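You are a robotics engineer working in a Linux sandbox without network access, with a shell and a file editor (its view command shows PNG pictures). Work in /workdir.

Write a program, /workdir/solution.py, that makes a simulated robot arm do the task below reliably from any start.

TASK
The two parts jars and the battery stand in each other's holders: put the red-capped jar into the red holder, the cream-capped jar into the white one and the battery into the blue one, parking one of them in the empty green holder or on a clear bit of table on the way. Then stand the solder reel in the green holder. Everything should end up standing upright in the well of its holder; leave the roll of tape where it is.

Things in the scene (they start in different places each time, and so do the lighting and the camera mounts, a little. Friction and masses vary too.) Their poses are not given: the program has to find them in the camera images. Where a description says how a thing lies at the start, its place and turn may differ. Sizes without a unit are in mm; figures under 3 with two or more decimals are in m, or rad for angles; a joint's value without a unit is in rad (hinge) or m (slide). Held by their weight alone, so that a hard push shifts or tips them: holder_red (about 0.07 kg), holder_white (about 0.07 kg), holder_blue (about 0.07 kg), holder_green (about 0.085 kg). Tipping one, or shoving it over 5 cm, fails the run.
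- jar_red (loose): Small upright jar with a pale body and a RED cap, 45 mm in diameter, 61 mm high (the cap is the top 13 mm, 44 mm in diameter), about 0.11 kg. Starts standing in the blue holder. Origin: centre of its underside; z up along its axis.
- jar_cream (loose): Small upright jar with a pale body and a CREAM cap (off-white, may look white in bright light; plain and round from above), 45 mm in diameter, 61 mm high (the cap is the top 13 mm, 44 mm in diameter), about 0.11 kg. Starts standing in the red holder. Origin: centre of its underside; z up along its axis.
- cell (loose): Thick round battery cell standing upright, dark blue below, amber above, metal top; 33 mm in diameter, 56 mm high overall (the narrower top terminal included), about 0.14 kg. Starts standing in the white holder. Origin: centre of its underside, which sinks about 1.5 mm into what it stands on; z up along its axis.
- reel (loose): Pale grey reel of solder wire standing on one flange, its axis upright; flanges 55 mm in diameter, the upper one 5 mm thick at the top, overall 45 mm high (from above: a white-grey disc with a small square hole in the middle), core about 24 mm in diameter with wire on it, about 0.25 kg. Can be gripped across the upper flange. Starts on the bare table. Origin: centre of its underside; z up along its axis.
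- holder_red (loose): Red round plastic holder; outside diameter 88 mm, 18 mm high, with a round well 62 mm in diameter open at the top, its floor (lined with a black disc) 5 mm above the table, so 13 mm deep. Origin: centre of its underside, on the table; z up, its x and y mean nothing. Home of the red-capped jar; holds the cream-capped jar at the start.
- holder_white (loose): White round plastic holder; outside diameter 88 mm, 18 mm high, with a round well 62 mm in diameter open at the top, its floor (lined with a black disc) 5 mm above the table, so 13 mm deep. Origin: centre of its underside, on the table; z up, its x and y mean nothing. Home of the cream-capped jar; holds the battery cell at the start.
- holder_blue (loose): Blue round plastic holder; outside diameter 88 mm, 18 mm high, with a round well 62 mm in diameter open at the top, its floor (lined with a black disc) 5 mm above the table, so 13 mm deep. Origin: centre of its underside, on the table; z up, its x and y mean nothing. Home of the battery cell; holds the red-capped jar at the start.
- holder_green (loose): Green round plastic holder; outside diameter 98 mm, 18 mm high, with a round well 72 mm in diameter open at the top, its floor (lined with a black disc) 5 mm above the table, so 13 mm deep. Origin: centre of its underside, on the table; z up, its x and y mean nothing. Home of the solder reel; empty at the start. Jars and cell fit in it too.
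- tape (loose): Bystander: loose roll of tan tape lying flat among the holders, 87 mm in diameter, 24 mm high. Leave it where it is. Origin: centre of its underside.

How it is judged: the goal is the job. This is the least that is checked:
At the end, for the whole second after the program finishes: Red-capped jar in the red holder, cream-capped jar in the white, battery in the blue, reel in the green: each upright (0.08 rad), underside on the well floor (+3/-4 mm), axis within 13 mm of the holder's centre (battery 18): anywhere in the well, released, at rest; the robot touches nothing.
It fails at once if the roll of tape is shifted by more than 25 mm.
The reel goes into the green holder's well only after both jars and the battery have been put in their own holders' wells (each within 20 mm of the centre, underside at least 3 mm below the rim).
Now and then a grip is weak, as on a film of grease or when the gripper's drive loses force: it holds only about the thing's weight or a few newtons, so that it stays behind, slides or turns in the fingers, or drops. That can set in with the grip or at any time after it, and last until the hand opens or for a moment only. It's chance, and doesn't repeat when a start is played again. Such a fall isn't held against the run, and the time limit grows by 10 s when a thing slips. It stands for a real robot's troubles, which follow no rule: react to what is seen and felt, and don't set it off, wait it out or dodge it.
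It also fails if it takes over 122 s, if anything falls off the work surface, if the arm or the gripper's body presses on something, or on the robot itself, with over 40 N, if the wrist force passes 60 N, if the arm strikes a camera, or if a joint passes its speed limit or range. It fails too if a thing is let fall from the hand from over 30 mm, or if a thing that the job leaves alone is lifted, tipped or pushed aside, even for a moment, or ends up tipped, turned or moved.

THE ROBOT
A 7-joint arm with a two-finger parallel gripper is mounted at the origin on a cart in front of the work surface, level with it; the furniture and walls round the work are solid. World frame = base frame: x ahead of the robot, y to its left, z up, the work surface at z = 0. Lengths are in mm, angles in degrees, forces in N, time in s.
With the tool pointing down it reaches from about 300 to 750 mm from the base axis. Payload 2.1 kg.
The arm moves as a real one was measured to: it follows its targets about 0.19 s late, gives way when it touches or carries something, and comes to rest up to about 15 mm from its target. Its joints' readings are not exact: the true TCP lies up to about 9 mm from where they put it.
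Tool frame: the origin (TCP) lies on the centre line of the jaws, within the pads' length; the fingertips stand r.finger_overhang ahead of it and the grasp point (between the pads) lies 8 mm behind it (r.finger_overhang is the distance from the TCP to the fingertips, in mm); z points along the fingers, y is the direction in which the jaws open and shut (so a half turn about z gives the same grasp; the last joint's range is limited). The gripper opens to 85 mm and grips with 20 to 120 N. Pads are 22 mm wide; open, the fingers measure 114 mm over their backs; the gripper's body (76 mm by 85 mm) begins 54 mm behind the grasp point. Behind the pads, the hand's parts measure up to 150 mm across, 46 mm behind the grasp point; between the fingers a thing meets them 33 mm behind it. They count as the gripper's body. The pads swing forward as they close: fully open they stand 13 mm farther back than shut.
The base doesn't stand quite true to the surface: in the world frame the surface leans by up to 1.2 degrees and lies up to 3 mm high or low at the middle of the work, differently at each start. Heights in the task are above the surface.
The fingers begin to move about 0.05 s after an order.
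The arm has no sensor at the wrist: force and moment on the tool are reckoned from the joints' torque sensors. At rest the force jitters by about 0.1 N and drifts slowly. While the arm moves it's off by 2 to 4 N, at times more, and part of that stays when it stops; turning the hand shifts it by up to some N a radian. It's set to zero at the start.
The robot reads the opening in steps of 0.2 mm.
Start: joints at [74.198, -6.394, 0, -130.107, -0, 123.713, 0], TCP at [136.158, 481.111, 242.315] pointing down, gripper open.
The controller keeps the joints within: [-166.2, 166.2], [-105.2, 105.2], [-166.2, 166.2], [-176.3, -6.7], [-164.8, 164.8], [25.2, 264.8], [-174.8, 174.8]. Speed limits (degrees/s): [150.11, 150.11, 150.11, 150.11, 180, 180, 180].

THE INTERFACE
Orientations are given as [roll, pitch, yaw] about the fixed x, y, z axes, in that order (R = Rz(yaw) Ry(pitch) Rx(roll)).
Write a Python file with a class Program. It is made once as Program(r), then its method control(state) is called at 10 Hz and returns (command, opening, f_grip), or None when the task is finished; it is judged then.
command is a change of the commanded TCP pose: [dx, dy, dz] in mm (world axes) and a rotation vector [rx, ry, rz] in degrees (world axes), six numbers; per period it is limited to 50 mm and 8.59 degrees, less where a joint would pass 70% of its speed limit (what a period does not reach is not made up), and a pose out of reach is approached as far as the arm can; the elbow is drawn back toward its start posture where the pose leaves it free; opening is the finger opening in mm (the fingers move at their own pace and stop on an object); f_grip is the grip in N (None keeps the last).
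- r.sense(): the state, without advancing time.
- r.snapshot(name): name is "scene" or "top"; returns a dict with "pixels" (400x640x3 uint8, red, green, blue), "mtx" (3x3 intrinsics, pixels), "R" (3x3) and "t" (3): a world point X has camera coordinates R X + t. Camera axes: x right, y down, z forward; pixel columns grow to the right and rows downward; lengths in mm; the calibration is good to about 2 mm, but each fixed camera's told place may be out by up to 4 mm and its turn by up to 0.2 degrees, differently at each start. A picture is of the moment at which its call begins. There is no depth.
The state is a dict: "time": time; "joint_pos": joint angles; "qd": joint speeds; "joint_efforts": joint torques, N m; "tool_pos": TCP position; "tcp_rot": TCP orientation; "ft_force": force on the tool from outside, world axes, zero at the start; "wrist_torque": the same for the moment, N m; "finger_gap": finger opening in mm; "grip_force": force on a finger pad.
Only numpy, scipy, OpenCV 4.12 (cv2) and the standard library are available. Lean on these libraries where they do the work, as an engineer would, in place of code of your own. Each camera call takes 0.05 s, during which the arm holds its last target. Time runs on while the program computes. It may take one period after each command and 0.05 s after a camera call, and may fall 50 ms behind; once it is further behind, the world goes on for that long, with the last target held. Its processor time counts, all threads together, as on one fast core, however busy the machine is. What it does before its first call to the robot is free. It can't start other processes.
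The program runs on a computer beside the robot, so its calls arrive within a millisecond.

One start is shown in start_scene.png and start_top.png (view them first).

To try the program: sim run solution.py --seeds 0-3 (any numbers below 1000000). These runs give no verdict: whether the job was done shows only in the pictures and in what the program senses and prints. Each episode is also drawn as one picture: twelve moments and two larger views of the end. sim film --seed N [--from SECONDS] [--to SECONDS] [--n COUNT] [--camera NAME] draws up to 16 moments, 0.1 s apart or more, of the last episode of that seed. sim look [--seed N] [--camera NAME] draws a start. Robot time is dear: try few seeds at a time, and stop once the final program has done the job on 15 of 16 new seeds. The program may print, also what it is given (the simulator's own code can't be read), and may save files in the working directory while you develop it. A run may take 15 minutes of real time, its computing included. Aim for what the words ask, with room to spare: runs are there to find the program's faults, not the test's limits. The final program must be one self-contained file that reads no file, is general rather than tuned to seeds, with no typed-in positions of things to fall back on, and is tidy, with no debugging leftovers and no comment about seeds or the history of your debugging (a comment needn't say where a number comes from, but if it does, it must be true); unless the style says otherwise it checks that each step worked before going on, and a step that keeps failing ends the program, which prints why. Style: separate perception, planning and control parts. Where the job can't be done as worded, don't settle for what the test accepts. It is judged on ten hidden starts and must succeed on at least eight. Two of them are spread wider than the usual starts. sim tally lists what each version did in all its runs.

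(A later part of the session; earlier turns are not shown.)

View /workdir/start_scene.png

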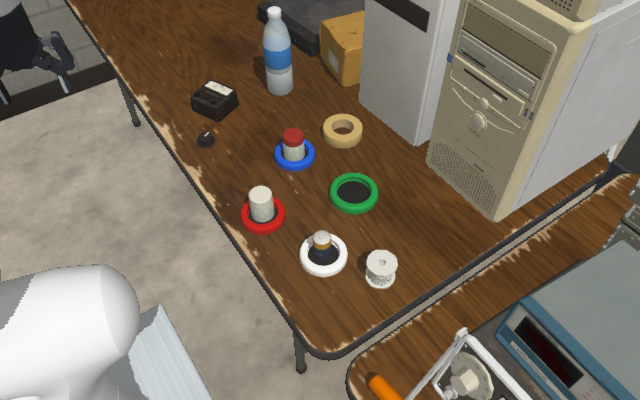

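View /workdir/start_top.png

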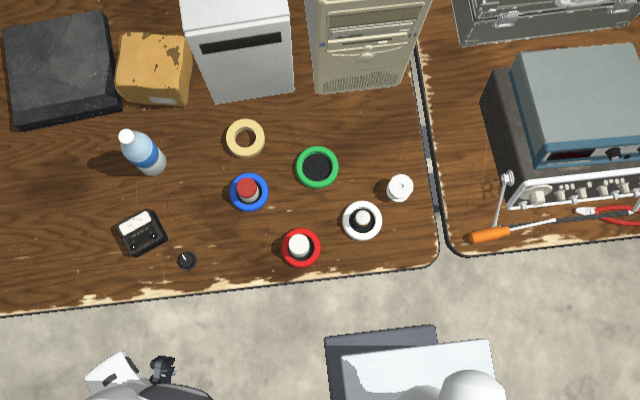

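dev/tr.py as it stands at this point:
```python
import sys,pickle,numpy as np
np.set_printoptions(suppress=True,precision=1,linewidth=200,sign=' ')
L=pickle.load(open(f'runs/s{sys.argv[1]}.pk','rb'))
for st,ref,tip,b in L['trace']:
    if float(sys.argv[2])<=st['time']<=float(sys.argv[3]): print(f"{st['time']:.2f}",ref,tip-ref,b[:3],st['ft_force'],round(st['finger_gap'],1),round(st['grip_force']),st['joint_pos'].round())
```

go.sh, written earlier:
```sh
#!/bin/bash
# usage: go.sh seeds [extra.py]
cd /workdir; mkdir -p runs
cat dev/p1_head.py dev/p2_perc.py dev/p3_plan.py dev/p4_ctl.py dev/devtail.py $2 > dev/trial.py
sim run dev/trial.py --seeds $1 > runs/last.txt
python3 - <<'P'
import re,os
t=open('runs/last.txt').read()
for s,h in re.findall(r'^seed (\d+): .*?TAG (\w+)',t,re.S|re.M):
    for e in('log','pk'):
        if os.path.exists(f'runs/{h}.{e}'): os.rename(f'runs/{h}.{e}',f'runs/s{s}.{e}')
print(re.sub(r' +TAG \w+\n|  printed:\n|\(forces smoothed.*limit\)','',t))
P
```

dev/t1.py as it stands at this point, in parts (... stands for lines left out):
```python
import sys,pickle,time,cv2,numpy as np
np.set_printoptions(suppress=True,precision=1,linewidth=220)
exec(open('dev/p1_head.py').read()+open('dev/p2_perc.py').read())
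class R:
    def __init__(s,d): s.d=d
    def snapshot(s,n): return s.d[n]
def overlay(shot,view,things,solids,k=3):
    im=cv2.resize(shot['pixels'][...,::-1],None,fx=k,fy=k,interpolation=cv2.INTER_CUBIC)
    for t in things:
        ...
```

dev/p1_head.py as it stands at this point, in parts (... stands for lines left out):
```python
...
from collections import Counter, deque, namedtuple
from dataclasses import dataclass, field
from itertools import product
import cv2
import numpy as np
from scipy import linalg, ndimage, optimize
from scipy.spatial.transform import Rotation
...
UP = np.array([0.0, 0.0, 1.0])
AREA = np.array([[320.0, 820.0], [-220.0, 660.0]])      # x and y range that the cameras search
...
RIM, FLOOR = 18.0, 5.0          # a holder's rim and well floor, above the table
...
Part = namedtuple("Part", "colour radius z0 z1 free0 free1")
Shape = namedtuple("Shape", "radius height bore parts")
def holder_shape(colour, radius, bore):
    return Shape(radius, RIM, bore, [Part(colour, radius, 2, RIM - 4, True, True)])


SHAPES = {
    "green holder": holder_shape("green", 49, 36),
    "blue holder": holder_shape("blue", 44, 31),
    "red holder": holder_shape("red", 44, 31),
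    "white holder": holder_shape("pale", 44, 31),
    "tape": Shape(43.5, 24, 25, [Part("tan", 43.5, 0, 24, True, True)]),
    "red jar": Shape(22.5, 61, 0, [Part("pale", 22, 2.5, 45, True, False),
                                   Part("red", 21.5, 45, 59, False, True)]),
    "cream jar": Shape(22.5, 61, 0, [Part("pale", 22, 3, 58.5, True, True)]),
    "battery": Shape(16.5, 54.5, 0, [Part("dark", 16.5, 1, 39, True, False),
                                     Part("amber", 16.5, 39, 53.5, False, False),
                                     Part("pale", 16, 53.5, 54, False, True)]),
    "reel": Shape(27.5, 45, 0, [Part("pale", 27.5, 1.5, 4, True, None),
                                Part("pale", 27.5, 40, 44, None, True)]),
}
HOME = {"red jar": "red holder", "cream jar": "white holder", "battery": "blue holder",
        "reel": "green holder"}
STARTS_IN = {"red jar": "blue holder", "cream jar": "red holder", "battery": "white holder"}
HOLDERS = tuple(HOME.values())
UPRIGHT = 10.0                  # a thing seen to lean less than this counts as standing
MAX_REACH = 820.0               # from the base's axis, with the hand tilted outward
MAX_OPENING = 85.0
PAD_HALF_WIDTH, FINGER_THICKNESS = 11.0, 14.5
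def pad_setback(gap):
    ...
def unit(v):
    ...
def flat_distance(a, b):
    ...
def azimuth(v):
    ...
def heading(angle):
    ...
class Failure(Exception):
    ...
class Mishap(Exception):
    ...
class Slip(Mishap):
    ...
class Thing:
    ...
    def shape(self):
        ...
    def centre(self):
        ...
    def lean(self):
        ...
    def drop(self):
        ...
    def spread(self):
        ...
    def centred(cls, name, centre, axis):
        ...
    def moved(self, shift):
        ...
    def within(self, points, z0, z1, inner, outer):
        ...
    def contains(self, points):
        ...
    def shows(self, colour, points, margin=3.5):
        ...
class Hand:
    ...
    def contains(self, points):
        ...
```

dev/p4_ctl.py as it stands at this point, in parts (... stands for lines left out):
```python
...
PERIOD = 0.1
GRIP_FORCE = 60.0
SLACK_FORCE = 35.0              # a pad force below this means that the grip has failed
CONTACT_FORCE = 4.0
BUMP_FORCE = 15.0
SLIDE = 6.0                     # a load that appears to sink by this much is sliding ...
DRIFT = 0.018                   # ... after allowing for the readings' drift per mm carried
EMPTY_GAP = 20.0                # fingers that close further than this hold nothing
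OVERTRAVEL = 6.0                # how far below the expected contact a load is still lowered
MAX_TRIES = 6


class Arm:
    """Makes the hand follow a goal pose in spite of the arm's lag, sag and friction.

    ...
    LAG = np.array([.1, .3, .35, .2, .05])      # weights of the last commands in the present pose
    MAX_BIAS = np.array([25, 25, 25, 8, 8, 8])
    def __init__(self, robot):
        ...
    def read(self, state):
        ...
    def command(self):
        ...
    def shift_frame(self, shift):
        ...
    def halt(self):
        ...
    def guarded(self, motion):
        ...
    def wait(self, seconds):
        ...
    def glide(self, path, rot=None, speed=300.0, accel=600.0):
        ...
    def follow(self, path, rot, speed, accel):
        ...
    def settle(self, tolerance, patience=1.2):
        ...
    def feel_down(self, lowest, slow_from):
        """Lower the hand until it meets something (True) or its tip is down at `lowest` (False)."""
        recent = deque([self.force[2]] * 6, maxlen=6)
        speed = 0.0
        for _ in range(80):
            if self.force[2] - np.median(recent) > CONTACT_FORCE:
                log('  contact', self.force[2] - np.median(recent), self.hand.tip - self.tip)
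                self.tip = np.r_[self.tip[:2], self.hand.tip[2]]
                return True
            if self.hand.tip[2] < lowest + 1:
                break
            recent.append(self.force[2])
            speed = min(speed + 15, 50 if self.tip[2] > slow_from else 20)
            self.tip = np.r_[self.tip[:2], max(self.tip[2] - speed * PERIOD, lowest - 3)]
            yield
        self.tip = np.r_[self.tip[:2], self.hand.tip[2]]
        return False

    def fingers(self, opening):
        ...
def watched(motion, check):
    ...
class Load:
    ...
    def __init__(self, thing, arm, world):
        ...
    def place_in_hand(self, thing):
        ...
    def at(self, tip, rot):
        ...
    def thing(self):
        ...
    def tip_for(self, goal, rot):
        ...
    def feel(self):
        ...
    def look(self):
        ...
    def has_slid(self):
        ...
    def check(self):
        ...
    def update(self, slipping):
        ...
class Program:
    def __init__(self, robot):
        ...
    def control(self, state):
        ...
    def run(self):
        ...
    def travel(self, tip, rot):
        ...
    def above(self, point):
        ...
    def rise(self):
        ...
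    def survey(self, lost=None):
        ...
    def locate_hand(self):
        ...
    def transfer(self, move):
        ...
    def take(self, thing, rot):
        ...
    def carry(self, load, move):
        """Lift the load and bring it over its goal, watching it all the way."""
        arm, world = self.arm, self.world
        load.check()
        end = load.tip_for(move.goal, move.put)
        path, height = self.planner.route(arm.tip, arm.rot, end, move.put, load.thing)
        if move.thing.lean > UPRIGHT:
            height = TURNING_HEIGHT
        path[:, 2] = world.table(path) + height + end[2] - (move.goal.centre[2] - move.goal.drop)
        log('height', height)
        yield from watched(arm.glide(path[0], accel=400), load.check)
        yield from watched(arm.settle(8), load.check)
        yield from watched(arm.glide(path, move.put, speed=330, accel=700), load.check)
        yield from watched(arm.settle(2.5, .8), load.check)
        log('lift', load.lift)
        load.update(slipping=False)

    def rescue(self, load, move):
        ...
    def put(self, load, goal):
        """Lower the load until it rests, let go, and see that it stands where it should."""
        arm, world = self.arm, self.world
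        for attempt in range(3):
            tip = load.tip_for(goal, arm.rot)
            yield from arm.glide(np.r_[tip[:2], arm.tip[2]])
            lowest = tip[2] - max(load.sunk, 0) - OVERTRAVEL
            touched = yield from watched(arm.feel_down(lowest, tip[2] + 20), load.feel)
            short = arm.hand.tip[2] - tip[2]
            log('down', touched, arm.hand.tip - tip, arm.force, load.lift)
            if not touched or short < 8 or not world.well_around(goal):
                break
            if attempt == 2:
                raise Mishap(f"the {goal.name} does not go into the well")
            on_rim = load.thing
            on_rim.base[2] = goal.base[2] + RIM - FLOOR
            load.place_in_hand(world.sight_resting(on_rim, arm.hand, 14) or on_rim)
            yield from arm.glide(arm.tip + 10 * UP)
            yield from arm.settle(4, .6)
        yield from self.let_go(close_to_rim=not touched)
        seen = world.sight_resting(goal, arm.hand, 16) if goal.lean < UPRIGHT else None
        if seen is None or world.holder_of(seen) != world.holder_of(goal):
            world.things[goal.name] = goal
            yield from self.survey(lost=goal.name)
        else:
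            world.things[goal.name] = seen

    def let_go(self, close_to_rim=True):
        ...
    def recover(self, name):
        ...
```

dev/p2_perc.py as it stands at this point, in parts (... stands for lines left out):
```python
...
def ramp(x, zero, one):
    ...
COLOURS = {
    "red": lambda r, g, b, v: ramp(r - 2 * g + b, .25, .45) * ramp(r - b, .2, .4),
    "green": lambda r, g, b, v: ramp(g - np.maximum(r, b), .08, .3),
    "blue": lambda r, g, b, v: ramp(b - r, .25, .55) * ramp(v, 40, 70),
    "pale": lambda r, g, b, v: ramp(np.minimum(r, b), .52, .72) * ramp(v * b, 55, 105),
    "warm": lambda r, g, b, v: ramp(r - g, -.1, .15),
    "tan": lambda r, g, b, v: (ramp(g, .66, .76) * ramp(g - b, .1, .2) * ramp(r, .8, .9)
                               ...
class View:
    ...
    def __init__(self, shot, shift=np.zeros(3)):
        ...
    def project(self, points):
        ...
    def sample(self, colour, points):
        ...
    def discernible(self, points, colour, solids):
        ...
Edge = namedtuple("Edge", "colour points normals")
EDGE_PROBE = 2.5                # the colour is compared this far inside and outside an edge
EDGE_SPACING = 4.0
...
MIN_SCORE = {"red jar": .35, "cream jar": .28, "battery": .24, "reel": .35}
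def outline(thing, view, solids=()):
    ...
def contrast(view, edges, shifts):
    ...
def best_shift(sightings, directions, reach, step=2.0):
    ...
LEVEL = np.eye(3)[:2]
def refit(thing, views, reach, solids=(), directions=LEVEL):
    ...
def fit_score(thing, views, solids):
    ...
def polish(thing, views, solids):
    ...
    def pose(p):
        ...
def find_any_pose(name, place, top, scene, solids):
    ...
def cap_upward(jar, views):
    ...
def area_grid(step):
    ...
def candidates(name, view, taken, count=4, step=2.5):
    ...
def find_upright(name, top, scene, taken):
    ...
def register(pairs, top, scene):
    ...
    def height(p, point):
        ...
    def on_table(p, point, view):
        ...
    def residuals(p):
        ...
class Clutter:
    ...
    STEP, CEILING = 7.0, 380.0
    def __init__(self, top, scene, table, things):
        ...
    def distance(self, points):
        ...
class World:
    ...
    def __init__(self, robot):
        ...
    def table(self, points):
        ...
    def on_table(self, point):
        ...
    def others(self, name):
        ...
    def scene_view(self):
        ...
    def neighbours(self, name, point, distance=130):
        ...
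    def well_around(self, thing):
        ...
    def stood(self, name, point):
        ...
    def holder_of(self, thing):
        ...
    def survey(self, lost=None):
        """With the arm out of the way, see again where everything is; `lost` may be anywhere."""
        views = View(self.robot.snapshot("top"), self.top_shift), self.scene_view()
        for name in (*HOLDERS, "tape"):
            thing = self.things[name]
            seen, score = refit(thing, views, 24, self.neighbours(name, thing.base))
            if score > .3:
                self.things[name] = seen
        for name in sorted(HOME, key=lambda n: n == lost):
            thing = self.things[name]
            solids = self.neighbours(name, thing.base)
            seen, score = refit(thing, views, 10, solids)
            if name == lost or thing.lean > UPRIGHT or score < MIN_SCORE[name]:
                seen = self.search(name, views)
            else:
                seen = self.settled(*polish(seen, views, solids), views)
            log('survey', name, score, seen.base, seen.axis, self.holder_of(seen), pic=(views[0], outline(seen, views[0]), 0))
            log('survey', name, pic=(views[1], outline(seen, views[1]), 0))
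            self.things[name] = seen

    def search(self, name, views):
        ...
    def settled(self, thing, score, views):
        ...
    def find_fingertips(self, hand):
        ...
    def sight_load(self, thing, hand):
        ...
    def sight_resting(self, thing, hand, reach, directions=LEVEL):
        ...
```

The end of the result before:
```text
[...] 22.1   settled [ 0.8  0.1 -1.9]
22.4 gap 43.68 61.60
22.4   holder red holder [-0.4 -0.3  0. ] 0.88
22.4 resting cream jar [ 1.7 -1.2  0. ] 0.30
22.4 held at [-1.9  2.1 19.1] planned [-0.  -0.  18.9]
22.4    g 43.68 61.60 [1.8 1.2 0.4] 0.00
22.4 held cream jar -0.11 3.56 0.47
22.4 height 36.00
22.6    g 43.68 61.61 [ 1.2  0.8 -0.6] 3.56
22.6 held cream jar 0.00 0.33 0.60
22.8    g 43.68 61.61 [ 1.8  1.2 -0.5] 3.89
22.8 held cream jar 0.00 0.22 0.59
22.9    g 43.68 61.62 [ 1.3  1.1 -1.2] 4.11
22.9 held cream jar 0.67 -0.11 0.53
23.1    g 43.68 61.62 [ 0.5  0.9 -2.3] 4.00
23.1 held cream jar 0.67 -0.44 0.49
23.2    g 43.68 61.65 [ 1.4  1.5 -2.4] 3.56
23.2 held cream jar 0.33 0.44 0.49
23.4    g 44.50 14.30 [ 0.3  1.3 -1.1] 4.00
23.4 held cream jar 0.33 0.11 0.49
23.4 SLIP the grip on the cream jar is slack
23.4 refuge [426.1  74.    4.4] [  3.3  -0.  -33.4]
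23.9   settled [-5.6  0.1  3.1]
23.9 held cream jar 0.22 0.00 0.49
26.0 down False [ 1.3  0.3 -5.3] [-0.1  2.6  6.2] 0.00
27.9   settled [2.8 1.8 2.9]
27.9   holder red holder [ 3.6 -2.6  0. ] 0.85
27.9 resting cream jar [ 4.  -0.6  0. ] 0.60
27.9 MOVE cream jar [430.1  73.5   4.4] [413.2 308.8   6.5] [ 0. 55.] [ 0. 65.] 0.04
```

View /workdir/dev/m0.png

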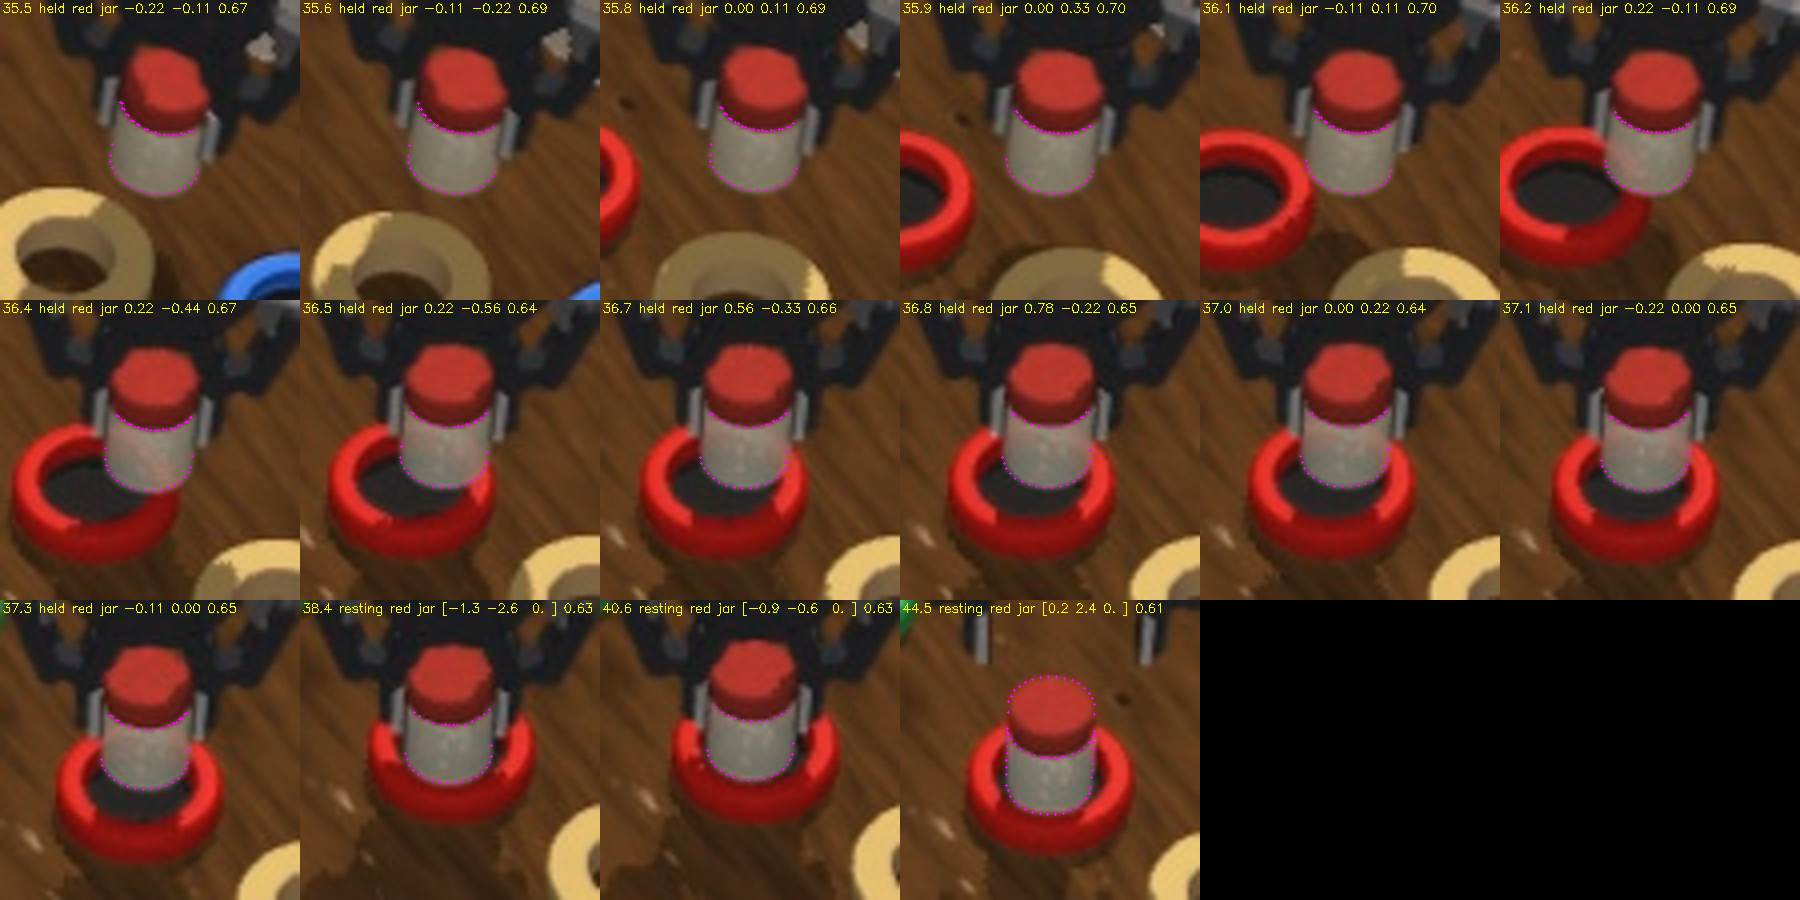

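```bash
cd /workdir; cat > dev/fr.py <<'E'
import pickle,numpy as np
from scipy.spatial.transform import Rotation as Ro
np.set_printoptions(suppress=True,precision=2,linewidth=200)
def jac(q,tcp):
    a=[0,0,0,82.5,-82.5,0,88];d=[333,0,316,0,384,0,0];al=np.radians([0,-90,90,90,-90,90,90]);T=np.eye(4);J=[]
    for i in range(7):
        A=np.eye(4);A[:3,:3]=Ro.from_euler('XZ',[al[i],np.radians(q[i])]).as_matrix();A[:3,3]=[a[i],-np.sin(al[i])*d[i],np.cos(al[i])*d[i]];T=T@A
        J.append(np.r_[np.cross(T[:3,2],tcp-T[:3,3])*np.pi/180,T[:3,2]])
    return np.array(J).T
W=np.array([1,1,1,5,5,5.])
for seed in (6,7,8,10,11,12,13,14,15,16):
    L=pickle.load(open(f'runs/s{seed}.pk','rb'))['trace']; A=[];B=[]
    s=np.zeros(7)
    for k in range(1,len(L)-3):
        st=L[k][0]; dq=st['joint_pos']-L[k-1][0]['joint_pos']; s=np.clip(s+dq/.08,-1,1)
        v=max(np.linalg.norm(L[j][1]-L[j-1][1]) for j in range(max(k-5,1),k+1))
        if v<6 and k>10: A.append(W[:,None]*np.c_[jac(st['joint_pos'],st['tool_pos'])*s,np.eye(6)[:,:3]]);B.append(W*L[k+1][3])
    A=np.vstack(A);B=np.concatenate(B);x=np.linalg.lstsq(A,B,rcond=None)[0]
    print(seed,x,B.reshape(-1,6).std(0),(B-A@x).reshape(-1,6).std(0))
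E
python3 dev/fr.py
```

```text
6 [-0.01  0.2  -0.03  0.17  0.5   0.65  0.58  1.43  0.53  2.52] [4.49 2.56 3.14 3.71 3.13 1.91] [3.5  1.81 3.38 2.48 2.14 1.61]
7 [ 0.02  0.04 -0.    0.14  0.41  0.47  0.55  1.79  0.77  1.36] [3.4  2.55 2.75 3.68 2.37 2.14] [3.03 1.82 3.07 2.62 1.86 1.55]
8 [-0.    0.21 -0.02  0.15  0.46  0.65  0.42  1.57  0.79  2.27] [3.85 2.34 3.3  3.02 2.9  2.23] [3.48 1.87 3.05 1.91 2.06 1.95]
10 [ 0.02  0.16 -0.01  0.13  0.28  0.67  0.42  0.91  1.19  2.49] [3.8  2.56 3.12 2.09 3.12 2.1 ] [3.19 2.17 3.12 1.51 1.93 1.47]
11 [0.07 0.09 0.   0.15 0.32 0.52 0.57 1.41 1.05 1.86] [4.03 2.31 3.31 2.03 3.17 2.19] [3.43 2.   3.4  1.32 2.21 1.33]
12 [ 0.01  0.13 -0.01  0.12  0.3   0.6   0.47  1.37  0.5   2.11] [4.1  2.48 3.05 2.91 2.99 2.21] [3.41 1.91 3.3  2.18 2.17 1.82]
13 [0.   0.15 0.   0.11 0.35 0.55 0.43 1.51 0.45 1.98] [3.58 2.44 3.58 2.9  2.63 2.14] [3.49 2.06 3.32 2.23 2.25 1.8 ]
14 [ 0.05  0.18 -0.01  0.15  0.3   0.73  0.52  0.95  0.32  2.08] [4.29 2.66 3.27 3.03 2.85 2.01] [3.37 1.91 3.37 2.07 2.01 1.38]
15 [0.07 0.   0.08 0.09 0.18 0.37 0.3  2.56 0.68 1.32] [3.56 1.9  2.62 2.85 2.62 1.95] [3.6  1.86 2.85 2.35 2.42 1.6 ]
16 [ 0.04  0.08  0.01  0.15  0.4   0.48  0.4   1.61 -0.13  1.64] [4.38 2.38 2.98 2.82 3.15 2.44] [3.8  1.93 3.25 2.09 2.22 1.66]
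```

```bash
cd /workdir; python3 - <<'E'
s=open('dev/p1_head.py').read()
s=s.replace('Part("pale", 22, 3, 58.5,','Part("pale", 22, 5, 58.5,').replace('Part("pale", 22, 2.5, 45,','Part("pale", 22, 4, 45,')
open('dev/p1_head.py','w').write(s)
s=open('dev/p4_ctl.py').read()
s=s.replace('''            speed = min(speed + 15, 50 if self.tip[2] > slow_from else 20)
''','''            speed = min(speed + 15, 50 if self.tip[2] > slow_from else 20)
            if flat_distance(self.hand.tip, self.tip) > 3:
                speed = min(speed, 10)
''')
s=s.replace("for _ in range(80):","for _ in range(120):")
s=s.replace('''        yield from watched(arm.settle(2.5, .8), load.check)
''','''        yield from watched(arm.settle(8, .4), load.check)
        # Friction throws the hand sideways as the joints reverse, so that is got over above the rim.
        yield from watched(arm.glide(load.tip_for(move.goal, move.put) + HOVER * UP), load.check)
        yield from watched(arm.settle(2, 1.0), load.check)
''')
s=s.replace("OVERTRAVEL =","HOVER = RIM - FLOOR + 8         # height above its goal at which a load is lined up\nOVERTRAVEL =")
s=s.replace("        if move.thing.lean > UPRIGHT:\n            height","        if max(move.thing.lean, move.goal.lean) > UPRIGHT:\n            height")
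s=s.replace('''            yield from arm.glide(arm.tip + 10 * UP)
            yield from arm.settle(4, .6)
''','''            above = load.tip_for(goal, arm.rot) + HOVER * UP
            yield from arm.glide([arm.tip + 14 * UP, above + 8 * UP, above], accel=200)
            yield from arm.settle(2)
''')
open('dev/p4_ctl.py','w').write(s)
s=open('dev/p2_perc.py').read()
s=s.replace("seen.axis, self.holder_of(seen), pic","seen.axis, self.holder_of(seen), (seen.base - self.things[HOME[name]].base)[:2], pic")
open('dev/p2_perc.py','w').write(s)
E
cat > dev/lay.py <<'E'
_lh = _P.locate_hand
def _lay(self):
    yield from _lh(self)
    w, p = self.world, self.planner
    rng = np.random.default_rng(int(w.scene_eye[0] * 1000))
    name = ['battery', 'cream jar', 'red jar'][rng.integers(3)]
    thing = w.things[name]
    for _ in range(40):
        ang = rng.uniform(0, 360)
        spot = p.clear_spot(np.array([rng.uniform(430, 640), rng.uniform(30, 400), 0]), 50)
        laid = Thing.centred(name, spot + thing.shape.radius * UP, heading(ang))
        m = p.best_move(laid, thing)
        if m.cost < 100: break
    print('LAY', name, spot, ang, m.cost)
    yield from self.transfer(Move(thing, laid, m.put, m.take, 0))
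    print('laid', round(self.arm.state['time']), w.things[name].centre - laid.centre, w.things[name].axis @ laid.axis)
_P.locate_hand = _lay
E
dev/go.sh 17-20 dev/lay.py; for s in 17 18 19 20; do echo == $s; grep -E 'MOVE|down|gap|warm|search|survey.*\[|MISH|SLIP' runs/s$s.log | head -24; done
```

```text
seed 17: ran (88.28 s, 2.08 s of it while the program computed)
  peaks : {'wrist_N': 8.11, 'joint_speed': 0.7}
    LAY cream jar [448.  308.    4.1] 66.5584265673252 60.21039659911419
    12.3 s: the grip on the cream jar is slack; putting it down.
    laid 19 [ 183.  -228.1   10.1] 0.0
    Done: everything stands in its holder.
seed 18: ran (98.65 s, 2.15 s of it while the program computed)
  peaks : {'wrist_N': 21.8, 'joint_speed': 0.7}
    LAY cream jar [528.  396.    2.8] 116.60801712561853 82.61621715397938
    12.2 s: the grip on the cream jar is slack; putting it down.
    laid 19 [ 103.9 -372.9   10.3] 0.0
    65.8 s: the grip on the battery is slack; putting it down.
    Done: everything stands in its holder.
seed 19: stopped at 132.01 s: out of time (132.01 s, 5.67 s of it while the program computed)
  peaks : {'wrist_N': 20.82, 'joint_speed': 0.7}
    LAY battery [584.  308.   -0.3] 280.6114094318448 71.74669356040064
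    laid 28 [1.3 1.5 0.2] 0.995479262348651
    52.0 s: the grip on the red jar is slack; putting it down.
    105.6 s: the hand ran into something; looking again.
seed 20: ran (101.38 s, 0.88 s of it while the program computed)
  peaks : {'wrist_N': 9.66, 'joint_speed': 0.7}
    LAY red jar [552.  356.   -0.3] 109.91685205127344 74.18036865010177
    14.5 s: the red jar slides in the fingers; putting it down.
    laid 21 [  10.6 -317.6   15.6] 0.0
    68.1 s: the grip on the battery is slack; putting it down.
    Done: everything stands in its holder.
seed 17 drawn, picture: /workdir/pics/film_46_17.png
seed 18 drawn, picture: /workdir/pics/film_46_18.png
seed 19 drawn, picture: /workdir/pics/film_46_19.png
seed 20 drawn, picture: /workdir/pics/film_46_20.png
4 run

== 17
7.5 MOVE cream jar [628.1  81.2   6.2] [435.9 280.   26.6] [-55.  50.] [35.  66.6] 0
12.2 gap 43.47 61.12
12.3 SLIP the grip on the cream jar is slack
13.6 down False [-2.7 -0.4 -6.3] [ 0.7 -0.   2.9] 0.00
18.6 survey red jar 0.63 [460.7  21.9   5.2] [0. 0. 1.] blue holder [-167.6  -60.3]
18.6 survey battery 0.63 [452.8 404.1  10.3] [0. 0. 1.] white holder [ -9.6 378.8]
18.6 survey reel 0.79 [626.9 -26.7  -0.3] [0. 0. 1.] None [  73.2 -221.1]
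18.6 search [(array([305.1, 315.3,  26.1]), 0, np.float64(0.07)), (array([303.4, 555.2,  57.6]), 72, np.float64(0.09)), (array([770.6, -49.5,  64.1]), 22, np.float64(0.16)), (array([631. ,  79.8,  36.7]), 0, np.float64(0.68)), (array([631.2,  80. ,  36.3]), 0, np.float64(0.68)), (array([536. , 186.6,  17.8]), 90, np.float64(0.0)), (array([422.7, 175.4,  30.8]), 22, np.float64(0.03))]
18.6 survey cream jar 0.68 [631.   79.9   6.2] [0. 0. 1.] red holder [ 179.  -323.9]
18.6 MOVE battery [452.8 404.1  10.3] [553.7 194.4   7.6] [ 0. 80.] [ 0. 50.] 1.86
25.3 gap 31.67 59.94
32.2 down True [ 0.4 -0.2  2. ] [-1.6 -1.1  5.8] 0.00
33.5 MOVE cream jar [631.   79.9   6.2] [452.1 403.8  10.4] [-5. 40.] [-5. 80.] 6.85
36.6 gap 43.47 61.63
45.3 down True [ 0.9  0.9 -3.5] [-0.8 -0.1  4.9] 0.00
46.7 MOVE red jar [460.7  21.9   5.2] [628.3  82.1   6.2] [-5. 50.] [-5. 40.] 5.04
51.6 gap 43.47 61.62
57.7 down True [1.1 0.4 0.5] [0.3 0.5 6.1] 0.00
59.1 MOVE battery [555.9 194.9   7.6] [462.4  25.2   5.3] [ 0. 50.] [ 0. 50.] 0.06
62.7 gap 31.67 59.64
69.7 down True [0.7 0.2 0.3] [-1.2  0.2  4.6] 0.00
71.1 MOVE reel [626.9 -26.7  -0.3] [553.7 194.4   7.6] [ 0. 50.] [ 0. 50.] 12.01
75.9 gap 49.68 61.82
82.6 down True [ 1.3 -0.3 -1. ] [-0.  -0.2  5.1] 0.00
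== 18
7.8 MOVE cream jar [629.9  26.4   5.1] [541.7 368.7  25.3] [-55.  35.] [ 35.  116.6] 0
12.1 gap 43.47 60.35
12.2 SLIP the grip on the cream jar is slack
13.7 down False [-2.8 -0.2 -6.4] [1.  0.2 3.6] 0.00
18.6 survey red jar 0.67 [508.9  72.1   4.3] [0. 0. 1.] blue holder [-126.3   44.8]
18.6 survey battery 0.61 [511.6 303.2   6.7] [0. 0. 1.] white holder [  0.7 231.5]
18.6 survey reel 0.83 [429.1 -40.1  -2.6] [0. 0. 1.] None [-208.2 -370. ]
18.6 search [(array([763.7, -39.5,  32.3]), 22, np.float64(0.22)), (array([305.5, 308.3,  24.7]), 22, np.float64(0.11)), (array([781.4, -49.3,  61.9]), 22, np.float64(0.17)), (array([631.9,  23. ,  35.9]), 0, np.float64(0.78)), (array([631.9,  23. ,  35.9]), 0, np.float64(0.78)), (array([620.2, 328.4,  59.7]), 48, np.float64(0.0)), (array([422.9, 217.1,  31.3]), 22, np.float64(0.06))]
18.6 survey cream jar 0.78 [631.9  23.1   5.1] [0. 0. 1.] red holder [ 118.8 -276.8]
18.6 MOVE battery [511.6 303.2   6.7] [637.3 329.9   8.2] [-5. 60.] [-5. 50.] 5.13
25.5 gap 31.67 59.73
31.1 down True [-0.1 -0.4  1.5] [-2.5 -2.2  7.3] 0.00
32.4 MOVE cream jar [631.9  23.1   5.1] [513.1 299.9   6.6] [-5. 35.] [-5. 60.] 5.04
36.8 gap 43.68 61.32
48.5 down False [ 0.8  0.9 -5. ] [-3.3 -0.5 20.4] 0.00
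50.4 MOVE red jar [508.9  72.1   4.3] [635.2  27.3   5.1] [-5. 45.] [-5. 30.] 5.24
54.2 gap 43.68 61.84
59.9 down True [-0.1 -0.3  2. ] [-2.8 -0.6 12.1] 0.00
61.3 MOVE battery [637.9 330.5   8.2] [510.9  71.8   4.4] [-5. 50.] [-5. 45.] 5.27
65.4 gap 31.67 59.29
65.8 SLIP the grip on the battery is slack
67.1 down True [-1.6 -1.  -0.9] [-0.3 -0.1  6.8] 0.00
68.5 MOVE battery [635.6 331.5   8.2] [510.9  71.8   4.4] [-5. 50.] [-5. 45.] 5.05
71.1 gap 31.67 59.29
== 19
7.5 MOVE battery [521.4 457.    5.6] [579.  334.8  16.2] [-45.  50.] [ 45.  -79.4] 0
11.6 gap 31.46 59.31
22.9 down True [ 0.3 -0.1  1.2] [-1.3 -1.5  2.1] 0.00
28.3 survey red jar 0.65 [451.4 348.2   3.7] [0. 0. 1.] blue holder [-201.1  249.6]
28.3 survey cream jar 0.71 [653.9 102.8   3.2] [0. 0. 1.] red holder [ 133.7 -354.4]
28.3 survey reel 0.81 [555.3  23.   -3.6] [0. 0. 1.] None [  92.7 -152.1]
28.3 search [(array([303.1, 122.9,   4.4]), 90, np.float64(0.09)), (array([781.5, -79.7,  39. ]), 48, np.float64(0.13)), (array([585.4, 309. ,  15.7]), 90, np.float64(0.5)), (array([585.5, 308.9,  15.7]), 90, np.float64(0.5)), (array([525.2, 460.9,   5.1]), 90, np.float64(0.16)), (array([464.4, 161.4,  11.7]), 90, np.float64(0.03)), (array([572.5, 224.5,  55.8]), 48, np.float64(0.09))]
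28.3 survey battery 0.52 [579.  336.   18.6] [ 0.2 -1.  -0.1] None [130.7 -15.3]
28.3 MOVE cream jar [653.9 102.8   3.2] [520.1 457.2   5.6] [-15.  35.] [-15.  75.] 16.95
36.7 gap 43.47 61.18
45.1 down True [-0.3  0.  -3.4] [-3.3 -2.1  9.5] 0.00
46.5 MOVE red jar [451.4 348.2   3.7] [651.1  97.7   3.2] [-15.  65.] [-15.  35.] 15.31
50.9 gap 43.47 61.46
52.0 SLIP the grip on the red jar is slack
54.4 down True [2.  1.1 0.6] [ 0.5 -0.   3.7] 0.00
55.7 MOVE red jar [454.3 348.    3.7] [651.1  97.7   3.2] [-15.  65.] [-15.  35.] 15.31
59.4 gap 43.47 61.52
66.7 down True [ 0.8 -0.   2.4] [-0.2 -0.5  4.5] 0.00
68.0 MOVE battery [579.  336.   18.6] [450.1 349.6   3.7] [-50.  103.3] [44.7 80. ] 62.44
74.5 gap 30.84 59.36
83.8 down True [0.3 0.2 2.9] [-0.4  0.7  1.1] 0.00
87.6 survey red jar 0.60 [653.9  99.8   3.2] [0. 0. 1.] red holder [-0.   0.2]
87.6 survey cream jar 0.46 [520.8 456.7   5.6] [0. 0. 1.] white holder [ 0.7 -0.6]
87.6 survey reel 0.81 [555.3  23.   -3.6] [0. 0. 1.] None [  92.7 -152.2]
== 20
7.9 MOVE red jar [561.2  40.1   7.3] [562.4 327.3  22.2] [-45.  40.] [ 45.  109.9] 0
12.0 gap 43.68 60.74
14.5 SLIP the red jar slides in the fingers
19.6 down True [  3.3   0.2 -17.8] [-2.  -0.  11.6] 0.00
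20.9 MOVE battery [656.3 119.5   7.9] [549.9 255.4   5.4] [-10.  20.] [-10.  55.] 13.83
24.8 gap 31.67 59.24
33.7 down True [-4.8  0.6 -2.1] [ 0.1 -1.   5.2] 0.00
35.1 MOVE cream jar [445.8 121.3   5.2] [658.5 120.4   7.9] [-15.  55.] [-15.  35.] 15.20
39.9 gap 43.68 61.77
47.6 down True [-0.5  0.4 -1.4] [-0.4 -0.8 11.5] 0.00
48.9 MOVE red jar [562.6  38.4   7.3] [447.  123.3   5.2] [ 0. 40.] [ 0. 55.] 0.08
53.3 gap 43.68 61.93
61.8 down True [-2.7  0.6 -2.1] [-0.2  0.1  6.5] 0.00
63.2 MOVE battery [544.4 255.1   5.4] [563.2  37.6   7.3] [ 0. 55.] [ 0. 40.] 0.07
67.7 gap 31.67 59.36
68.1 SLIP the grip on the battery is slack
69.0 down True [ 0.5 -0.3  1.2] [ 0.4 -0.1  4.2] 0.00
70.3 MOVE battery [543.7 257.5   5.4] [563.2  37.6   7.3] [ 0. 55.] [ 0. 40.] 0.07
73.5 gap 31.67 59.26
80.1 down True [-0.7 -0.1  1.7] [-1.3  0.8 10.4] 0.00
81.5 MOVE reel [432.9 -41.8   1.4] [549.9 255.4   5.4] [ 0. 70.] [ 0. 55.] 11.70
86.4 gap 49.89 62.18
95.5 down True [-2.1  0.6 -2.3] [ 0.  -0.1  4.2] 0.00
99.5 survey red jar 0.72 [444.7 123.8   5.2] [0. 0. 1.] red holder [-2.4  0.5]
```

```bash
cd /workdir; python3 dev/tr.py 17 9 13.8 | awk 'NR%2==0'; echo;  python3 dev/tr.py 20 30 34| awk 'NR%2==0'; echo; python3 dev/tr.py 18 41 49| awk 'NR%2==0'; awk '$1>68' runs/s19.log | grep -v -E '   g|held [brc]'; sim film --seed 19 --from 73 --to 110 --n 16 --camera scene
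```

```text
9.15 [ 639.2   94.5   83.4] [-7.6  1.  -2.8] [ 25.  -14.2   4.1] [ 1.   0.   2.1] 79.1 0 [ -17.   25.   16. -124.   96.  145. -141.]
9.35 [ 639.2   94.5   83.4] [ 0.6  3.3 -2.9] [ 23.9 -16.8   6. ] [ 0.6 -0.3  1.4] 79.1 0 [ -17.   27.   16. -123.   97.  144. -142.]
9.55 [ 639.2   94.5   83.4] [ 2.9  4.2 -0.5] [ 21.9 -19.3   5.8] [-0.   0.8  1. ] 79.1 0 [ -17.   27.   16. -123.   98.  144. -142.]
9.75 [ 639.2   94.5   83.4] [ 3.2  3.3 -0.5] [ 20.1 -21.1   6.2] [ 0.2  0.3 -0.2] 79.1 0 [ -17.   27.   16. -123.   98.  144. -142.]
9.95 [ 639.2   94.5   78.2] [ 3.4  0.8  4.6] [ 18.  -21.2   6.4] [-0.3  0.6  2.1] 79.1 0 [ -17.   27.   15. -123.   98.  144. -142.]
10.15 [ 639.2   94.5   65.9] [ 3.3 -0.9 16.6] [ 16.1 -20.5   4.9] [ 0.5  0.6  2.6] 79.1 0 [ -17.   27.   15. -123.   98.  144. -143.]
10.35 [ 639.2   94.5   51.2] [ 0.1 -1.1 25.6] [ 16.4 -20.    1.5] [ 0.8  0.7  3.2] 79.1 0 [ -17.   27.   15. -123.   99.  143. -144.]
10.55 [ 639.2   94.5   38.8] [-5.6  0.1 21.7] [ 19.5 -20.1  -0.1] [ 1.8 -0.5  2.1] 79.1 0 [ -17.   29.   15. -123.  100.  143. -146.]
10.75 [ 639.2   94.5   33.7] [-7.9  0.6  9.3] [ 23.9 -20.5   0.7] [ 0.7  0.7  2.8] 79.1 0 [ -17.   31.   14. -122.  101.  143. -148.]
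10.95 [ 639.2   94.5   33.7] [-3.4  0.2 -0.4] [ 25.  -20.5   2.3] [ 0.5  0.2  2.3] 79.1 0 [ -16.   33.   14. -121.  101.  143. -149.]
11.15 [ 639.2   94.5   33.7] [ 1.1  0.3 -1.1] [ 23.9 -20.7   2.8] [ 0.9  0.4  1.7] 79.1 0 [ -16.   33.   14. -120.  101.  143. -149.]
11.35 [ 639.2   94.5   33.7] [ 2.4  0.7 -0.1] [ 22.3 -21.2   2.7] [ 0.5  0.1  1.9] 79.1 0 [ -16.   33.   14. -120.  102.  143. -149.]
11.55 [ 639.2   94.5   33.7] [ 2.4  0.5 -0.2] [ 20.9 -21.4   3. ] [ 0.7  0.1  2. ] 79.1 0 [ -16.   33.   14. -120.  102.  143. -149.]
11.75 [ 639.2   94.5   33.7] [ 2.4  0.1 -0.4] [ 19.5 -21.3   3.3] [ 0.9 -0.2  1.8] 73.3 0 [ -16.   33.   14. -120.  102.  143. -149.]
11.95 [ 639.2   94.5   33.7] [ 2.2  0.5 -0.5] [ 18.1 -21.7   3.6] [-1.5 -3.9 11.4] 44.1 23 [ -16.   33.   14. -120.  102.  143. -149.]
12.15 [ 639.2   94.5   35.4] [ 2.4  0.6 -2.1] [ 16.6 -22.    3.8] [ 1.  -0.   3.5] 43.5 61 [ -16.   33.   14. -120.  102.  143. -149.]
12.50 [ 640.5   94.8   33.1] [ 1.   0.1 -0. ] [ 15.4 -22.2   4.6] [ 1.3  0.1  3.4] 44.7 6 [ -16.   33.   14. -120.  102.  143. -149.]
12.75 [ 641.7   95.1   31.6] [-0.4 -0.3  1.2] [ 14.5 -22.2   5. ] [ 1.  -0.1  3.4] 44.7 6 [ -16.   33.   14. -120.  102.  143. -149.]
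12.95 [ 641.7   95.1   27.6] [-0.5 -0.4  5. ] [ 14.9 -22.    4.7] [ 1.2 -0.4  3.2] 44.7 6 [ -16.   33.   14. -120.  102.  143. -149.]
13.15 [ 641.7   95.1   24.3] [-0.5 -0.5  8.1] [ 15.1 -21.7   2.5] [ 1.  -0.9  3.3] 44.7 6 [ -16.   33.   13. -120.  102.  143. -149.]
13.35 [ 641.7   95.1   24.3] [-0.9 -0.5  6.8] [ 15.7 -21.4  -0.9] [ 1.5 -1.2  3.2] 44.7 6 [ -15.   34.   13. -120.  102.  143. -149.]
13.55 [ 641.7   95.1   27. ] [-2.7 -0.4  0. ] [ 17.5 -21.2  -2. ] [ 0.7 -0.   2.9] 44.7 6 [ -15.   34.   13. -120.  102.  143. -150.]
13.75 [ 641.7   95.1   27. ] [-4.3  0.2 -3.4] [ 20.3 -21.5  -0.4] [ 0.7  0.3  1.6] 52.8 0 [ -15.   34.   13. -120.  102.  143. -150.]

30.29 [ 553.3  259.2   47.5] [-4.  -1.5  0.2] [25.  -3.6  3. ] [ 0.4  0.3  1. ] 31.7 59 [  15.   24.    8. -124.    5.  156.  -37.]
30.59 [ 553.   259.    47.5] [-3.9 -0.7  0.2] [25.  -3.   2.9] [ 0.3  0.2  0.5] 31.7 59 [  15.   24.    8. -124.    5.  156.  -37.]
30.84 [ 553.   259.    45.5] [-4.5  0.5  2.2] [25.  -3.5  2.8] [-0.4 -0.5  0.2] 31.7 59 [  15.   24.    8. -124.    5.  156.  -37.]
31.04 [ 553.   259.    43.5] [-4.7  1.2  3.7] [25.  -4.3  2.1] [-0.4 -0.   0.3] 31.7 59 [  15.   24.    8. -124.    5.  156.  -37.]
31.24 [ 553.   259.    41.5] [-4.7  0.8  3.3] [25.  -4.7  1.8] [-0.2 -0.3 -0. ] 31.7 59 [  16.   24.    8. -124.    5.  156.  -37.]
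31.44 [ 553.   259.    39.5] [-4.8  0.1  2.5] [25.  -4.6  2.2] [ 1.1 -0.9  0.5] 31.7 59 [  16.   24.    8. -124.    5.  156.  -37.]
31.64 [ 553.   259.    37.5] [-4.9  0.   2.4] [25.  -4.6  2.4] [ 1.8 -0.4  0. ] 31.7 59 [  16.   24.    8. -124.    5.  157.  -37.]
31.84 [ 553.   259.    35.5] [-4.9  0.1  2.9] [25.  -4.7  2.2] [ 1.5 -0.4  0.3] 31.7 59 [  16.   25.    8. -124.    6.  157.  -37.]
32.04 [ 553.   259.    33.5] [-5.   0.   3.1] [25.  -4.8  2. ] [ 1.2 -0.5  0.4] 31.7 59 [  16.   25.    7. -124.    6.  157.  -37.]
32.24 [ 553.   259.    31.5] [-5.1 -0.1  2.9] [25.  -4.7  2. ] [ 1.  -0.2  0.3] 31.7 59 [  16.   25.    7. -124.    6.  157.  -37.]
32.44 [ 553.   259.    29.5] [-5.3 -0.1  2.7] [25.  -4.6  2.1] [ 0.8  0.8 -0.7] 31.7 59 [  16.   25.    7. -124.    6.  158.  -37.]
32.64 [ 553.   259.    27.5] [-5.5 -0.1  2.8] [25.  -4.5  2.1] [ 1.2  0.9  0.1] 31.7 59 [  16.   26.    7. -124.    6.  158.  -38.]
32.84 [ 553.   259.    25.5] [-5.7 -0.1  2.9] [25.  -4.5  2. ] [ 0.6  1.  -0.2] 31.7 59 [  16.   26.    7. -124.    6.  158.  -38.]
33.04 [ 553.   259.    23.5] [-5.8 -0.1  2.9] [25.  -4.4  2. ] [ 0.6  0.4 -0.8] 31.7 59 [  17.   26.    7. -124.    6.  158.  -38.]
33.24 [ 553.   259.    21.5] [-5.8 -0.   2.9] [25.  -4.4  1.9] [ 0.9  1.1 -0.2] 31.7 59 [  17.   26.    7. -124.    6.  159.  -38.]
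33.44 [ 553.   259.    19.5] [-5.3  0.3  4.6] [25.  -4.7  0.5] [ 0.6  0.3  1.8] 31.7 60 [  17.   26.    7. -124.    6.  159.  -38.]
33.64 [ 553.   259.    17.5] [-5.   0.5  6.6] [25.  -5.  -1.9] [ 0.3 -0.4  3.9] 31.7 60 [  17.   26.    7. -124.    6.  159.  -38.]
33.84 [ 553.  259.   24.] [-4.7  0.5 -0.7] [25.  -5.3 -4.7] [ 1.4 -0.8  1.6] 37.7 0 [  17.   27.    7. -124.    6.  159.  -38.]

41.23 [ 515.7  303.6   49.9] [ 3.2 -2.2  8.2] [  2.6 -23.4   9.5] [ 0.8 -0.9 -2.4] 43.7 61 [  22.   22.    7. -122.   -3.  148.  -28.]
41.53 [ 515.8  303.6   48.4] [-0.1 -3.   6. ] [  3.2 -21.7   8.6] [ 0.8 -0.5 -1.3] 43.7 61 [  22.   22.    7. -123.   -2.  149.  -29.]
41.83 [ 515.8  303.6   48.4] [-1.8 -2.4  4.7] [  4.5 -20.4   5.8] [ 0.7 -1.  -0. ] 43.7 61 [  22.   22.    7. -123.   -1.  149.  -30.]
42.13 [ 515.8  303.6   48.4] [-2.1 -1.7  4.2] [  5.7 -19.5   3.3] [ 0.9 -0.2 -0.6] 43.7 61 [  22.   22.    7. -123.   -1.  150.  -31.]
42.43 [ 515.8  303.6   48.4] [-2.7 -1.3  1.2] [  7.4 -18.7   3.1] [ 0.5 -0.5 -0.9] 43.7 61 [  22.   23.    7. -123.   -0.  150.  -31.]
42.73 [ 515.8  303.6   48.4] [-2.9 -1.1  0.1] [  9.2 -18.    3.1] [ 0.5 -0.3 -1. ] 43.7 61 [  22.   23.    7. -123.   -0.  150.  -31.]
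43.03 [ 516.   304.2   48.4] [-2.  -1.3  0.6] [ 10.1 -17.6   2.6] [-0.2  0.4 -0.8] 43.7 61 [  22.   23.    7. -123.   -0.  150.  -31.]
43.28 [ 516.   304.2   44.9] [-0.7 -0.6  3.8] [ 10.3 -17.5   2.5] [ 0.2 -0.9 -0.8] 43.7 61 [  22.   23.    7. -123.    0.  150.  -31.]
43.48 [ 516.   304.2   40.9] [-0.5 -0.   5.9] [ 10.6 -17.6   2.1] [ 0.9 -0.7 -0.2] 43.7 61 [  23.   23.    6. -122.    0.  150.  -31.]
43.68 [ 516.   304.2   36.9] [-0.8 -0.2  5.8] [ 11.1 -17.4   2. ] [ 0.7 -0.5 -0.2] 43.7 61 [  23.   24.    6. -122.    0.  150.  -32.]
43.88 [ 516.   304.2   32.9] [-0.3 -0.1  5.2] [ 11.2 -17.3   2.3] [ 0.5  0.2 -0.4] 43.7 61 [  23.   25.    6. -122.    0.  151.  -32.]
44.08 [ 516.   304.2   28.9] [-0.  -0.   5.2] [ 11.2 -17.4   2.5] [ 0.7 -0.5 -0.5] 43.7 61 [  24.   25.    6. -122.    0.  151.  -32.]
44.28 [ 516.   304.2   24.9] [-0.   0.1  5.6] [ 11.2 -17.5   2.5] [ 1.  -0.2 -0.2] 43.7 61 [  24.   25.    5. -122.    1.  152.  -32.]
44.48 [ 516.   304.2   20.9] [-0.1  0.1  5.9] [ 11.2 -17.5   2.2] [ 0.2  0.3  0.2] 43.7 61 [  24.   26.    5. -122.    1.  152.  -32.]
44.68 [ 516.   304.2   19. ] [ 0.4  0.4  4.7] [ 11.  -17.8   1.5] [-0.6 -0.4  0.8] 43.7 61 [  24.   26.    5. -122.    1.  153.  -32.]
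44.88 [ 516.   304.2   19. ] [ 0.9  0.8  4.7] [ 10.3 -18.3  -1.4] [-1.3  0.1  3. ] 43.7 62 [  24.   26.    5. -122.    1.  153.  -32.]
45.08 [ 516.   304.2   19. ] [ 0.9  0.8  4.6] [  9.9 -18.7  -4.1] [-1.5  0.3  4.6] 43.7 62 [  25.   26.    5. -122.    1.  153.  -32.]
45.28 [ 516.   304.2   19. ] [ 0.9  0.8  4.5] [  9.3 -19.2  -6.8] [-1.6  0.1  6.2] 43.7 62 [  25.   26.    5. -122.    1.  153.  -32.]
45.48 [ 516.   304.2   19. ] [ 0.9  0.8  4.5] [  8.8 -19.7  -9.5] [-2.  -0.   7.7] 43.7 62 [  25.   26.    5. -122.    1.  153.  -32.]
45.68 [ 516.   304.2   19. ] [ 0.9  0.8  4.4] [  8.3 -20.2 -12.1] [-2.2  0.   9.2] 43.7 62 [  25.   26.    5. -122.    1.  153.  -32.]
45.88 [ 516.   304.2   19. ] [ 0.9  0.8  4.4] [  7.8 -20.6 -14.7] [-2.4 -0.2 10.6] 43.7 62 [  25.   26.    4. -122.    1.  153.  -32.]
46.08 [ 516.   304.2   19. ] [ 0.9  0.9  4.3] [  7.3 -21.2 -17.3] [-2.7 -0.2 12.2] 43.7 62 [  25.   26.    4. -122.    1.  153.  -32.]
46.28 [ 516.   304.2   19. ] [ 0.9  0.9  4.3] [  6.8 -21.7 -19.8] [-3.  -0.3 13.8] 43.7 63 [  25.   26.    4. -122.    2.  153.  -32.]
46.48 [ 516.   304.2   19. ] [ 0.9  0.9  4.2] [  6.2 -22.2 -22.3] [-3.1 -0.1 15.2] 43.7 63 [  25.   26.    4. -122.    2.  153.  -33.]
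46.68 [ 516.   304.2   19. ] [ 0.9  0.9  4.1] [  5.7 -22.7 -24.7] [-3.4 -0.3 16.7] 43.7 63 [  25.   26.    4. -122.    2.  153.  -33.]
46.88 [ 516.   304.2   19. ] [ 0.9  0.9  4.1] [  5.2 -23.2 -25. ] [-3.4 -0.4 18. ] 43.7 63 [  25.   26.    4. -122.    2.  153.  -33.]
47.08 [ 516.   304.2   19. ] [ 0.9  0.9  4.1] [  4.7 -23.8 -25. ] [-3.6 -0.3 18.5] 43.7 63 [  25.   26.    4. -122.    2.  153.  -33.]
47.28 [ 516.   304.2   19. ] [ 0.9  0.9  4.1] [  4.2 -24.3 -25. ] [-3.7 -0.3 18.6] 43.7 63 [  25.   26.    4. -122.    2.  153.  -33.]
47.48 [ 516.   304.2   19. ] [ 0.9  0.9  4.1] [  3.7 -24.8 -25. ] [-3.7 -0.2 19. ] 43.7 63 [  25.   26.    4. -122.    2.  153.  -33.]
47.68 [ 516.   304.2   19. ] [ 0.9  0.9  4. ] [  3.1 -25.  -25. ] [-3.8 -0.1 19.4] 43.7 63 [  25.   26.    4. -122.    2.  153.  -33.]
47.88 [ 516.   304.2   19. ] [ 0.9  0.9  4. ] [  2.6 -25.  -25. ] [-3.7 -0.2 19.6] 43.7 63 [  25.   26.    4. -122.    2.  153.  -33.]
48.08 [ 516.   304.2   19. ] [ 0.9  0.9  4. ] [  2.1 -25.  -25. ] [-3.4 -0.4 20. ] 43.7 63 [  25.   26.    4. -122.    2.  153.  -33.]
48.28 [ 516.   304.2   19. ] [ 0.8  0.9  4. ] [  1.6 -25.  -25. ] [-3.3 -0.5 20.1] 43.7 63 [  26.   26.    4. -122.    2.  153.  -33.]
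48.48 [ 516.   304.2   22.9] [ 0.8  0.9  0. ] [  1.1 -25.  -25. ] [-3.3 -0.5 20.4] 43.7 63 [  26.   26.    4. -122.    2.  153.  -33.]
48.68 [ 516.   304.2   22.9] [ -2.5  -2.1 -10.5] [  2.9 -23.7 -19.7] [-4.7 -1.3 23. ] 51.8 12 [  26.   28.    4. -122.    2.  153.  -33.]
48.88 [ 516.   304.2   28.9] [ -1.7  -1.7 -15.7] [  3.4 -23.1 -14.7] [-1.7 -1.6 10.8] 51.8 5 [  26.   27.    4. -122.    2.  153.  -33.]
71.0   settled [3.7 0.1 1.2]
74.5 gap 30.84 59.36
74.5 resting battery [6.8 1.6 0. ] 0.27
74.5 held at [22.2  7.  13.8] planned [20.9  0.  14.8]
74.5 height 90.00
76.6   settled [ 0.1 -0.3 -4.7]
80.2   settled [ 6.7  0.8 -1.5]
82.3   settled [0.4 0.9 1.4]
82.3 lift -2.89
83.8   contact 4.04 [0.3 0.2 6.9]
83.8 down True [0.3 0.2 2.9] [-0.4  0.7  1.1] 0.00
85.1   settled [4.9 5.5 2.6]
85.1   holder blue holder [3.6 1.  0. ] 0.77
85.1 resting battery [ 3.9 -2.6  0. ] 0.05
87.6   settled [ 0.4 -2.6 -1.1]
87.6 settled red jar 1.33 0.60 0.60
87.6 survey red jar 0.60 [653.9  99.8   3.2] [0. 0. 1.] red holder [-0.   0.2]
87.6 survey red jar
87.6 settled cream jar 1.45 0.49 0.47
87.6 survey cream jar 0.46 [520.8 456.7   5.6] [0. 0. 1.] white holder [ 0.7 -0.6]
87.6 survey cream jar
87.6 settled reel 0.85 0.81 0.81
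87.6 survey reel 0.81 [555.3  23.   -3.6] [0. 0. 1.] None [  92.7 -152.2]
87.6 survey reel
87.6 search [(array([302.9, 122.6,   6. ]), 90, np.float64(0.08)), (array([780.5, -80. ,  37.2]), 48, np.float64(0.13)), (array([459.5, 361.5,  31.4]), 90, np.float64(0.49)), (array([459.3, 361.6,  31.5]), 90, np.float64(0.49)), (array([464.4, 161.4,  11.7]), 90, np.float64(0.03)), (array([597.5, 204.9,  20.7]), 90, np.float64(0.07))]
87.6 settled battery 80.81 0.53 0.15
87.6 survey battery 0.15 [450.1 338.6  25.5] [0.4 0.9 0.2] None [ -3.8 -12.3]
87.6 survey battery
87.6 MOVE battery [450.1 338.6  25.5] [453.9 351.    3.8] [25.  66.1] [-55.8  65. ] 48.24
92.2   settled [2.  1.3 0.5]
104.6 gap 31.46 65.52
104.6   holder blue holder [-0.6 -0.1  0. ] 0.79
104.6 resting battery [-4.   1.7  0. ] 0.65
104.6 held at [-32.   -4.4   6.4] planned [-32.4   0.    2.3]
104.6 height 90.00
105.6 MISHAP the hand ran into something
107.5   settled [1.9 0.7 2.2]
110.0   settled [-0.4 -3.4 -1.4]
110.0 settled red jar 0.90 0.61 0.60
110.0 survey red jar 0.60 [653.7  99.7   3.2] [0. 0. 1.] red holder [-0.3  0.2]
110.0 survey red jar
110.0 settled cream jar 1.60 0.50 0.47
110.0 survey cream jar 0.47 [520.7 456.7   5.6] [0. 0. 1.] white holder [ 0.7 -0.5]
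110.0 survey cream jar
110.0 settled reel 0.84 0.81 0.81
110.0 survey reel 0.81 [555.5  23.   -3.6] [0. 0. 1.] None [  92.8 -152.2]
110.0 survey reel
110.0 search [(array([302.9, 123.8,   5.1]), 90, np.float64(0.09)), (array([780.5, -80. ,  37.2]), 48, np.float64(0.13)), (array([443.6, 367.7,  30.5]), 90, np.float64(0.46)), (array([445.8, 372. ,  26.9]), 72, np.float64(0.46)), (array([464.4, 161.4,  11.7]), 90, np.float64(0.03)), (array([597.6, 204.8,  18.9]), 90, np.float64(0.07))]
110.0 settled battery 78.47 0.51 0.13
110.0 survey battery 0.22 [432.4 345.8  23.6] [0.5 0.9 0.2] None [ -7.  -10.7]
110.0 survey battery
110.0 MOVE battery [432.4 345.8  23.6] [439.4 356.5   3.7] [30.  60.9] [-48.5  65. ] 47.62
114.6   settled [1.  1.1 1. ]
117.6   contact 4.68 [0.3 0.2 5. ]
118.3 gap 31.46 59.11
118.3   holder blue holder [-2.7  0.2  0. ] 0.79
118.3 resting battery [-4.2  2.3  0. ] 0.52
118.3 held at [-30.5  -4.8  11.9] planned [-29.9  -0.    6.8]
118.3 height 90.00
120.5   settled [-1.6 -0.2 -4.7]
123.5   settled [-6.4 -3.2  0.9]
125.9   settled [1.4 0.5 0.4]
125.9 lift 4.78
128.1   contact 4.57 [1.6 1.4 6.6]
128.1 down True [ 1.6  1.4 -2.4] [-2.3  0.6  3.2] 0.00
129.4   settled [6.5 3.5 2.2]
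129.4   holder blue holder [0.1 0.2 0. ] 0.59
129.4 resting battery [-15.9 -15.9   0. ] -0.02
picture: /workdir/pics/part_2_19.png
```

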